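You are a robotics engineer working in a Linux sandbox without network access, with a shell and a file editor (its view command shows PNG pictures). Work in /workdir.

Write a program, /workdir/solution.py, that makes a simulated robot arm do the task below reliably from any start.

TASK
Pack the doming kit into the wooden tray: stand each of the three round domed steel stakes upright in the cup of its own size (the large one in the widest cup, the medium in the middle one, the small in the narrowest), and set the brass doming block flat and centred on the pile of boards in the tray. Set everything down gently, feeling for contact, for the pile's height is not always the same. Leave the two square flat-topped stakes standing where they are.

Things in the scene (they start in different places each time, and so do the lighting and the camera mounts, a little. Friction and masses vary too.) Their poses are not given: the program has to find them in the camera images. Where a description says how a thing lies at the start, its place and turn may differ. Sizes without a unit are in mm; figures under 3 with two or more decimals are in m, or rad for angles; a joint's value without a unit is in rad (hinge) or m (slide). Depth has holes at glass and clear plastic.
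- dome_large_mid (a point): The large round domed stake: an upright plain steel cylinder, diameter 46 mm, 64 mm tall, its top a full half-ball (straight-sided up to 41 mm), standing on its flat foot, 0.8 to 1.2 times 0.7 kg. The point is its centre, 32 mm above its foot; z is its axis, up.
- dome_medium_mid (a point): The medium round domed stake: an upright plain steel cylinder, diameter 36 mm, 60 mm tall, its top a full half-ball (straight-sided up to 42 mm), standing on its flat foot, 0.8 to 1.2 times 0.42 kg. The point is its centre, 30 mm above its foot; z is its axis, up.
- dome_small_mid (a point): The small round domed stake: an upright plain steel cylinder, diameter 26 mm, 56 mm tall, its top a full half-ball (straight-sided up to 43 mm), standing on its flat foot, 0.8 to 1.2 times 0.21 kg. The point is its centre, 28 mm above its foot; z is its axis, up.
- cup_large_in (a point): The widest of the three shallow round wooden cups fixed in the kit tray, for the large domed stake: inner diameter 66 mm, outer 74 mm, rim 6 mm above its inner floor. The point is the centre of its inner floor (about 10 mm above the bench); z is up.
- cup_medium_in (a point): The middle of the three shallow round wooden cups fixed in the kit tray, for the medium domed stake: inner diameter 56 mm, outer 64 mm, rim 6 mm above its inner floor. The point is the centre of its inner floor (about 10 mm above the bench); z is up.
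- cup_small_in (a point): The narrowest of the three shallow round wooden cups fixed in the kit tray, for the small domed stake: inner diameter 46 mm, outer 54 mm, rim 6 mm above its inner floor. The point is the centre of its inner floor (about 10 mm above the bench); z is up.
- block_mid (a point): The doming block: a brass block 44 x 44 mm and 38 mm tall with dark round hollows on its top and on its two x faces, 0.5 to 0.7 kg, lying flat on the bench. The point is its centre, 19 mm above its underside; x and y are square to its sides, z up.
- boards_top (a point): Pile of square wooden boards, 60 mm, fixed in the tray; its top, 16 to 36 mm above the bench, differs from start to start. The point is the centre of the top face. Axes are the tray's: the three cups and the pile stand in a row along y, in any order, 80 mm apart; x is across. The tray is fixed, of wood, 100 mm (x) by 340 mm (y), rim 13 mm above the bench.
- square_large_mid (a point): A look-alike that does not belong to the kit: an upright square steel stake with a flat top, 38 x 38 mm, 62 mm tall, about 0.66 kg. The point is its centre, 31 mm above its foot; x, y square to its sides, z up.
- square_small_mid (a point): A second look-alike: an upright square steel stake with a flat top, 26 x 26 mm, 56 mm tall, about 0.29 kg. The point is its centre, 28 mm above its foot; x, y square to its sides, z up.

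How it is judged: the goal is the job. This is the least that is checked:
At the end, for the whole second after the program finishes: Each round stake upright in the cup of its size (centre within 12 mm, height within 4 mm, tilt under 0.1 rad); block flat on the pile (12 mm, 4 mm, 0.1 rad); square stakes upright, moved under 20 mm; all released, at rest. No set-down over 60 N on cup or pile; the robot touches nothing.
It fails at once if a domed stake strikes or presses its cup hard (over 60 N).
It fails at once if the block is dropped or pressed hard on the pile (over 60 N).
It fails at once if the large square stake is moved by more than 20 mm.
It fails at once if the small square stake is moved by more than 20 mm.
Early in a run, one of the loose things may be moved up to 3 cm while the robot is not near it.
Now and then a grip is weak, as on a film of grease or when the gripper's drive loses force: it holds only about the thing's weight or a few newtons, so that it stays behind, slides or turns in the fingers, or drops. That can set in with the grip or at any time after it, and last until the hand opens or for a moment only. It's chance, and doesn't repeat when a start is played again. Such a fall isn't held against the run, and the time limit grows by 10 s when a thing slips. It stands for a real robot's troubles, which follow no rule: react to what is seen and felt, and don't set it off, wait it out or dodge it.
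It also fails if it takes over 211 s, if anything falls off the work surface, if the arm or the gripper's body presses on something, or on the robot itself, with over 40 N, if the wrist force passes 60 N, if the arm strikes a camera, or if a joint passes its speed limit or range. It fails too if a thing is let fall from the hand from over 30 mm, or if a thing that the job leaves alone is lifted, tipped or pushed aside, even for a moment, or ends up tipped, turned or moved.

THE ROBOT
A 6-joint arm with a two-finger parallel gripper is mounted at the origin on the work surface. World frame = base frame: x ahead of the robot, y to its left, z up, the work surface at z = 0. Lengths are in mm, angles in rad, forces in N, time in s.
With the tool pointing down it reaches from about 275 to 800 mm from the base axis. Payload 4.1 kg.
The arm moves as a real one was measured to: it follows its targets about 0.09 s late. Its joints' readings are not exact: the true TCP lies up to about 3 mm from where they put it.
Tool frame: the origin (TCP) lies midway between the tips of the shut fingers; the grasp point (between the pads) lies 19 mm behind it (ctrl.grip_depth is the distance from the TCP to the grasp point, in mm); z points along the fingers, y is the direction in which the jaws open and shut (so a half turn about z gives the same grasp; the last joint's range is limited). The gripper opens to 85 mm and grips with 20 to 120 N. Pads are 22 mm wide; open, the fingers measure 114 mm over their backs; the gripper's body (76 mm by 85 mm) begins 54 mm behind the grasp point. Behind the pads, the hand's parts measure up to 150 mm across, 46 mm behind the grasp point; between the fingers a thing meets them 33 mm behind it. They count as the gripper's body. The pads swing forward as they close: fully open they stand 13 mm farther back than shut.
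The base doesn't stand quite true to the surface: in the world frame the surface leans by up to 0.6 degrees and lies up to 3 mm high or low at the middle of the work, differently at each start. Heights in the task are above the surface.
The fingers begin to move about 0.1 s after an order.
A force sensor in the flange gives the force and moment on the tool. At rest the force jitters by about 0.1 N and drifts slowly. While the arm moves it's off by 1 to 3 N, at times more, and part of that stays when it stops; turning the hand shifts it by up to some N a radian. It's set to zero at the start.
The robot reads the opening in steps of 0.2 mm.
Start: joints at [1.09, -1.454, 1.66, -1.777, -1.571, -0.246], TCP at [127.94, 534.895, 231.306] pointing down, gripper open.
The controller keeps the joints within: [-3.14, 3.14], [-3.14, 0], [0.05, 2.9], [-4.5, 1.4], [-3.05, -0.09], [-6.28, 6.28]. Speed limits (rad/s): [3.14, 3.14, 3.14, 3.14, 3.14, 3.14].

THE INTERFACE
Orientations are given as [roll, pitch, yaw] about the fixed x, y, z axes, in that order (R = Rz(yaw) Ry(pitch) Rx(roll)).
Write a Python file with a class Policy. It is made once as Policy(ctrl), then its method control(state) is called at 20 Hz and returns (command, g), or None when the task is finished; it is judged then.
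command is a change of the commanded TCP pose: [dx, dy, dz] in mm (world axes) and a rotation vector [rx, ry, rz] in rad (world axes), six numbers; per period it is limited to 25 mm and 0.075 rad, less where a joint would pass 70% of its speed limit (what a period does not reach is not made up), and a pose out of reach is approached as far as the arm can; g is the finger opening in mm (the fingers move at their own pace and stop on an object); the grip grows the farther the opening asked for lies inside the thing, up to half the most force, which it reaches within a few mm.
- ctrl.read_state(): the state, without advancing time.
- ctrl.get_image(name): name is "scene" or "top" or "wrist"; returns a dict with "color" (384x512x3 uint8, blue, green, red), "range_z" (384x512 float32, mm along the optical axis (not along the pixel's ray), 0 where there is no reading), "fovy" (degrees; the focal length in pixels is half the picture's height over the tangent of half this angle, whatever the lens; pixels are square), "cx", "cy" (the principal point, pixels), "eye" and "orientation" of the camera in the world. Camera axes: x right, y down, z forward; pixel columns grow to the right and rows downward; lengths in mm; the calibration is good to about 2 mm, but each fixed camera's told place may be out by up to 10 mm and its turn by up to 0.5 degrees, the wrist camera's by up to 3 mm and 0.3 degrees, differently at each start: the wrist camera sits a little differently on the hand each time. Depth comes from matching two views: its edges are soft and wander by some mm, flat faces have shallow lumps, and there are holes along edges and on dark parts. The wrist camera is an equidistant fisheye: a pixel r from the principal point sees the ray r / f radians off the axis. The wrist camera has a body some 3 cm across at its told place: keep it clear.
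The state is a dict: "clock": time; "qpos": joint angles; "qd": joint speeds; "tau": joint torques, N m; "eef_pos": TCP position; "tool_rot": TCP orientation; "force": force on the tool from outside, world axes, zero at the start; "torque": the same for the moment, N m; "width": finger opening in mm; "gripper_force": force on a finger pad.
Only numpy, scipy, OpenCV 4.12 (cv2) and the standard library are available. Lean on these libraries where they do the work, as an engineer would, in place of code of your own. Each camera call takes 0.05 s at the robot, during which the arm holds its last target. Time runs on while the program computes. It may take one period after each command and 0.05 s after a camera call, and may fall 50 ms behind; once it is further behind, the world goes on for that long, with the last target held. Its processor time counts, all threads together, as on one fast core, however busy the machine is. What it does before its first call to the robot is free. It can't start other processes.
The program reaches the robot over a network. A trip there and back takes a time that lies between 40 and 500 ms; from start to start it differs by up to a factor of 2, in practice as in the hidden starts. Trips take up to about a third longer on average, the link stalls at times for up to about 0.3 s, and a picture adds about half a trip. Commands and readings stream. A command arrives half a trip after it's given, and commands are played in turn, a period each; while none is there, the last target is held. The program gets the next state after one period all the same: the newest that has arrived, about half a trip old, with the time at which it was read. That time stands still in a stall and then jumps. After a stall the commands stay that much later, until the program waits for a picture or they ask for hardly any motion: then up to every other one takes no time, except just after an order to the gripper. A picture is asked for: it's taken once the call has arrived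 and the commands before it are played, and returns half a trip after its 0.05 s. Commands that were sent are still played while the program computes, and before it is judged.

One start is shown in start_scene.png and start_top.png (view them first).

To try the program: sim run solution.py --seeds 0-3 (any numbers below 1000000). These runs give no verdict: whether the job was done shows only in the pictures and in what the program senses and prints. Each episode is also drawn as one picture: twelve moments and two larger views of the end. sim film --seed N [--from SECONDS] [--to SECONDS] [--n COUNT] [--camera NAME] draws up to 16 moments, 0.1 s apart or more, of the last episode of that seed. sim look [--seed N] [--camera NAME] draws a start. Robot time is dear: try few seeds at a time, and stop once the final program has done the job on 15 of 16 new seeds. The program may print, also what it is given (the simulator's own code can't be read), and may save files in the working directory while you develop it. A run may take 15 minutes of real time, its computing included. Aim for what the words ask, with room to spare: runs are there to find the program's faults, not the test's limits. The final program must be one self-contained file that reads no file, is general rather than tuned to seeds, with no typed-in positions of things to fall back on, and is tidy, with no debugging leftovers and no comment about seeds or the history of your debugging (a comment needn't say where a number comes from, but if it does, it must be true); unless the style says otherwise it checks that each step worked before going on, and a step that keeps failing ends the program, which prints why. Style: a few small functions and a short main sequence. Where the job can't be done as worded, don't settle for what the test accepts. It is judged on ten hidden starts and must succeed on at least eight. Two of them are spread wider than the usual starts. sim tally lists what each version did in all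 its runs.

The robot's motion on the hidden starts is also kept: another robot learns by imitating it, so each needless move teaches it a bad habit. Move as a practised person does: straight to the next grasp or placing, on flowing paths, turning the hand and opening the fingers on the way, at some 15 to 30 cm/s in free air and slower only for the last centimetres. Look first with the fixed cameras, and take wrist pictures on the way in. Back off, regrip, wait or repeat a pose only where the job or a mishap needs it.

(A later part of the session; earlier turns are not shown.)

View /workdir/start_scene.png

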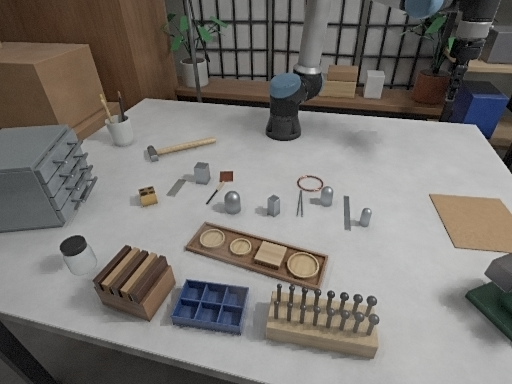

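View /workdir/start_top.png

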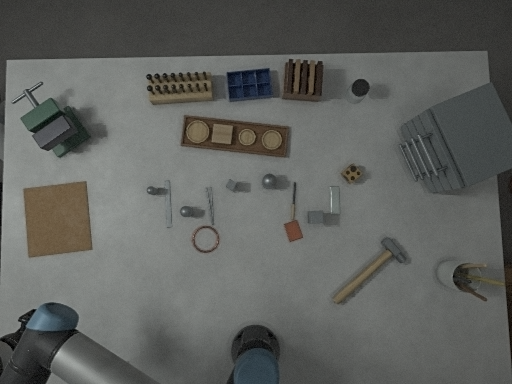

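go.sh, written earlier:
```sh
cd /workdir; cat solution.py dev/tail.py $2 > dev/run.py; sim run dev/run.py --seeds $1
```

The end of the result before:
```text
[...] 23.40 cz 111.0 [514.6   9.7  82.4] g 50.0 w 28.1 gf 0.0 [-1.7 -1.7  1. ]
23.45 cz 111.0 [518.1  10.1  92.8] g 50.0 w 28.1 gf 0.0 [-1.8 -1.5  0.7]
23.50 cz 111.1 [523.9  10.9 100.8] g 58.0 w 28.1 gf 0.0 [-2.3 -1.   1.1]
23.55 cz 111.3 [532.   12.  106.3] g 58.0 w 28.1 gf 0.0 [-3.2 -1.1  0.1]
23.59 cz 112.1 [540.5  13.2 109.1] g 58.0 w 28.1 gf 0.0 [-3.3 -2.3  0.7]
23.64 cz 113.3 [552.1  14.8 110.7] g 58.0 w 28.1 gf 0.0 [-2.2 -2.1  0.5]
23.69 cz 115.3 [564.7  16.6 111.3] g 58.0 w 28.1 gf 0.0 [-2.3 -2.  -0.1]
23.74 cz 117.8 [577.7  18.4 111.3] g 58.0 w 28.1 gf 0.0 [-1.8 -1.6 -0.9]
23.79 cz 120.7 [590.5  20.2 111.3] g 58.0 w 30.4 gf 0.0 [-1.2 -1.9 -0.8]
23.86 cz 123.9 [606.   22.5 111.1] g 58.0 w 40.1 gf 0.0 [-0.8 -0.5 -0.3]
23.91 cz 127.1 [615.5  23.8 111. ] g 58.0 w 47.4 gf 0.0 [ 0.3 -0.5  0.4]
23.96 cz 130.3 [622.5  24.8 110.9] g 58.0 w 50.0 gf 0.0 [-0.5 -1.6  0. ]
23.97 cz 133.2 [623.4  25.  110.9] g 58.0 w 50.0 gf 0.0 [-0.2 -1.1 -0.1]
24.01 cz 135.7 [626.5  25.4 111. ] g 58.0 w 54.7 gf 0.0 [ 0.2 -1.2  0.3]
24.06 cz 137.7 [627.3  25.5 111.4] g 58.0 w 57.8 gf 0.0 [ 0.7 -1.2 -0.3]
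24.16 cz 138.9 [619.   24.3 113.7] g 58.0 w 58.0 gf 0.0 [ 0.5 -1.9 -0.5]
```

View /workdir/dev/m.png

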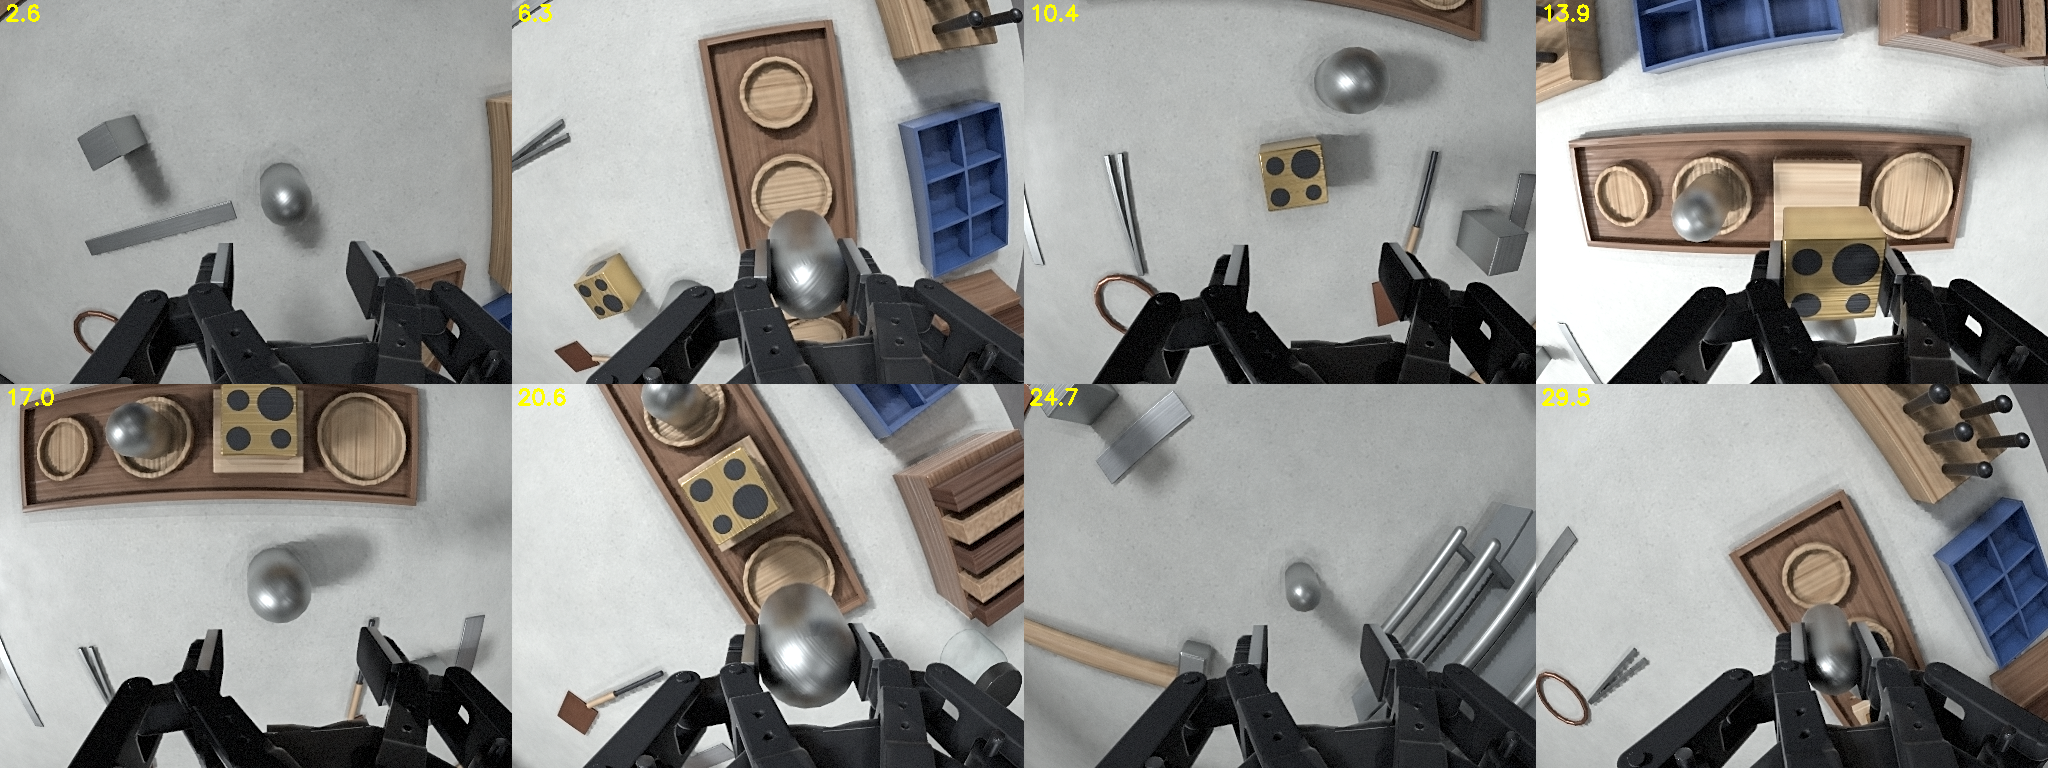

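```bash
cd /workdir; cat > dev/drop.py <<'E'
_P=Policy
class Policy(_P):
    def __init__(s,c):
        super().__init__(c); s.n=None; s.done=set(); s.rng=None
    def place(s,grip):
        if s.rng is None: s.rng=np.random.default_rng(int(abs(s.bench.tray.centre[1]*100)))
        if grip.shape not in s.done:
            s.done.add(grip.shape); s.n=int(s.rng.integers(6,38)); print('will drop after',s.n)
        yield from super().place(grip)
    def control(s,st):
        r=super().control(st)
        if r is not None and s.n is not None:
            s.n-=1
            if -3<s.n<=0: r=(r[0],r[1]+16)
        return r
E
bash dev/go.sh 8-9 dev/drop.py
```

```text
seed 8: ran (64.11 s, 0.21 s of it while the program computed)
  peaks (forces smoothed over 0.04 s; joint_speed as a share of its limit): {'wrist_N': 10.29, 'joint_speed': 0.41}
  printed:
    log 3992_41
    0.00 best_pose [402.36 308.94  16.     1.34   0.  ] 26.628
    2.53 recognise medium domed stake [399.86 314.53  29.71] 0.0 0.431
    2.53 best_pose [399.86 314.53  15.71   1.34   0.  ] 31.484
    will drop after 11
    4.08 best_pose [629.14  16.77  26.     1.34   0.  ] 79.576
    The medium domed stake slipped from the hand.
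    5.47 best_pose [425.48 281.89  16.     1.6    0.  ] 25.189
    7.12 recognise medium domed stake [415.14 294.26  29.77] 0.028 0.433
    7.12 best_pose [415.14 294.26  15.77   1.6    0.  ] 15.416
    8.92 best_pose [628.33  17.    25.99   1.6    0.  ] 62.765
    11.33 measure_grip [-0.06 -2.12 21.57] 0.0 5.0
    11.33 refit_tray [616.53 142.11] 0.093 28.278
    15.03 touch True -0.303 -1.271 1.193
    15.52 best_pose [ 386.88 -353.63    9.      1.13    0.  ] 64.86
    17.97 recognise doming block [ 392.2  -358.23   19.32] 0.0 0.531
    17.97 best_pose [ 392.2  -358.23    9.32    1.12    0.  ] 22.309
    will drop after 19
    19.64 best_pose [620.26 102.29  37.28   1.66   0.  ] 39.278
    The doming block slipped from the hand.
    21.60 best_pose [ 456.6  -228.56    9.      1.57    0.  ] 75.5
    23.43 recognise doming block [ 445.39 -241.62   23.43] 1.517 0.462
    23.43 best_pose [ 445.59 -241.01   16.77    1.25   -0.79] 18.004
    25.70 best_pose [620.87  95.7   46.28   1.66   0.73] 35.045
    28.43 measure_grip [17.8  -0.   10.69] 0.729 5.0
    28.43 refit_tray [618.41 143.62] 0.092 28.17
    31.62 touch True -0.502 -1.455 0.707
    32.06 best_pose [473.79  68.57  19.     1.66   0.  ] 52.961
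    33.56 recognise large domed stake [492.1   71.46  31.97] 0.0 0.486
    33.56 best_pose [492.1   71.46  18.97   1.66   0.  ] 34.463
    will drop after 9
    35.04 best_pose [614.74 183.45  29.     1.66   0.  ] 29.023
    The large domed stake slipped from the hand.
    36.27 best_pose [504.19  81.97  19.     1.66   0.  ] 21.445
    37.61 refit_tray [619.19 143.38] 0.092 28.17
    37.61 recognise large domed stake [493.98  73.77  32.02] 0.084 0.449
    37.61 best_pose [493.98  73.77  19.02   1.66   0.  ] 33.13
    39.39 best_pose [618.04 184.13  28.89   1.66   0.  ] 29.703
    41.23 measure_grip [ 0.47  0.25 19.35] 0.0 1.5
    41.23 refit_tray [619.62 143.24] 0.094 28.17
    42.67 touch True -0.029 -0.978 -1.535
    43.17 best_pose [517.1  -88.89  15.     2.19   0.  ] 15.461
    45.11 recognise small domed stake [520.15 -90.49  27.66] 0.0 0.385
    45.11 best_pose [520.15 -90.49  14.66   2.19   0.  ] 18.531
    will drop after 17
    46.58 best_pose [608.38 262.71  25.     2.19   0.  ] 23.0
    The small domed stake slipped from the hand.
    48.34 best_pose [546.19  13.11  15.     2.45   0.  ] 17.0
    50.24 refit_tray [618.74 142.97] 0.093 28.17
    50.24 recognise small domed stake [417.24  24.87  12.34] 1.585 0.548
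    The small domed stake lies too far off to see well.
    50.24 best_pose [420.01  15.16  11.     1.85   0.79] 23.195
    51.61 refit_tray [618.32 143.48] 0.095 28.17
    51.61 recognise small domed stake [371.9   14.08  12.33] 1.572 0.52
    51.61 best_pose [374.2    4.35  14.35   1.8    0.79] 17.806
    53.96 best_pose [604.9  263.    28.    -0.03  -0.79] 12.001
    57.41 measure_grip [-11.31   0.24  12.54] -0.81 5.0
    57.41 refit_tray [618.22 143.8 ] 0.09 28.17
    61.36 touch True -0.41 -1.385 -1.424
    The kit is packed.
seed 9: ran (35.91 s, 0.14 s of it while the program computed)
  peaks (forces smoothed over 0.04 s; joint_speed as a share of its limit): {'wrist_N': 10.03, 'joint_speed': 0.34}
  printed:
    log 3842_24
    0.00 best_pose [533.32 203.45  15.     0.55   0.  ] 21.505
    3.39 recognise small domed stake [524.61 201.74  27.85] 0.0 0.402
    3.39 best_pose [524.61 201.74  14.85   0.55   0.  ] 13.197
    will drop after 22
    5.11 best_pose [684.92  53.23  25.     0.55   0.  ] 61.148
    7.21 measure_grip [-0. -0. 15.] 0.0 25.0
    7.21 refit_tray [679.86  11.86] 0.097 22.047
    The small domed stake slipped from the hand.
    7.47 best_pose [602.36 129.88  15.     0.55   0.  ] 58.093
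    8.90 refit_tray [680.67  12.64] 0.094 22.187
    8.90 recognise small domed stake None
    The small domed stake was not where expected.
    11.62 best_pose [517.45 112.33  15.     1.34   0.  ] 16.985
    15.40 refit_tray [681.04  14.17] 0.097 22.187
    15.40 recognise small domed stake [511.85 112.18  12.31] 1.555 0.527
    15.40 best_pose [505.89 104.11  14.12   0.93   0.79] 5.423
    18.01 best_pose [676.    52.4   28.     0.93  -0.77] 36.243
    20.85 measure_grip [-12.26   0.34  13.91] -0.792 5.0
    20.85 refit_tray [680.31  11.4 ] 0.094 22.187
    25.85 touch True -0.448 -1.433 2.019
    26.43 best_pose [445.3   62.68   9.     0.88   0.  ] 37.391
    28.27 recognise doming block [445.12  60.85  19.34] 0.0 0.506
    28.27 best_pose [445.12  60.85   9.34   0.93   0.  ] 34.6
    will drop after 19
    30.02 best_pose [ 691.54 -108.07   31.19    1.66    0.  ] 35.33
    The doming block slipped from the hand.
    31.95 best_pose [556.56 -15.32   9.     3.14   0.  ] -3.88
    34.38 refit_tray [677.86  13.3 ] 0.094 22.187
    34.38 recognise doming block [610.33 -40.98  25.21] 3.134 0.487
    Stopped: the doming block lies upside down.
seed 8 drawn, picture: /workdir/pics/film_24_8.png
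seed 9 drawn, picture: /workdir/pics/film_24_9.png
2 run
```

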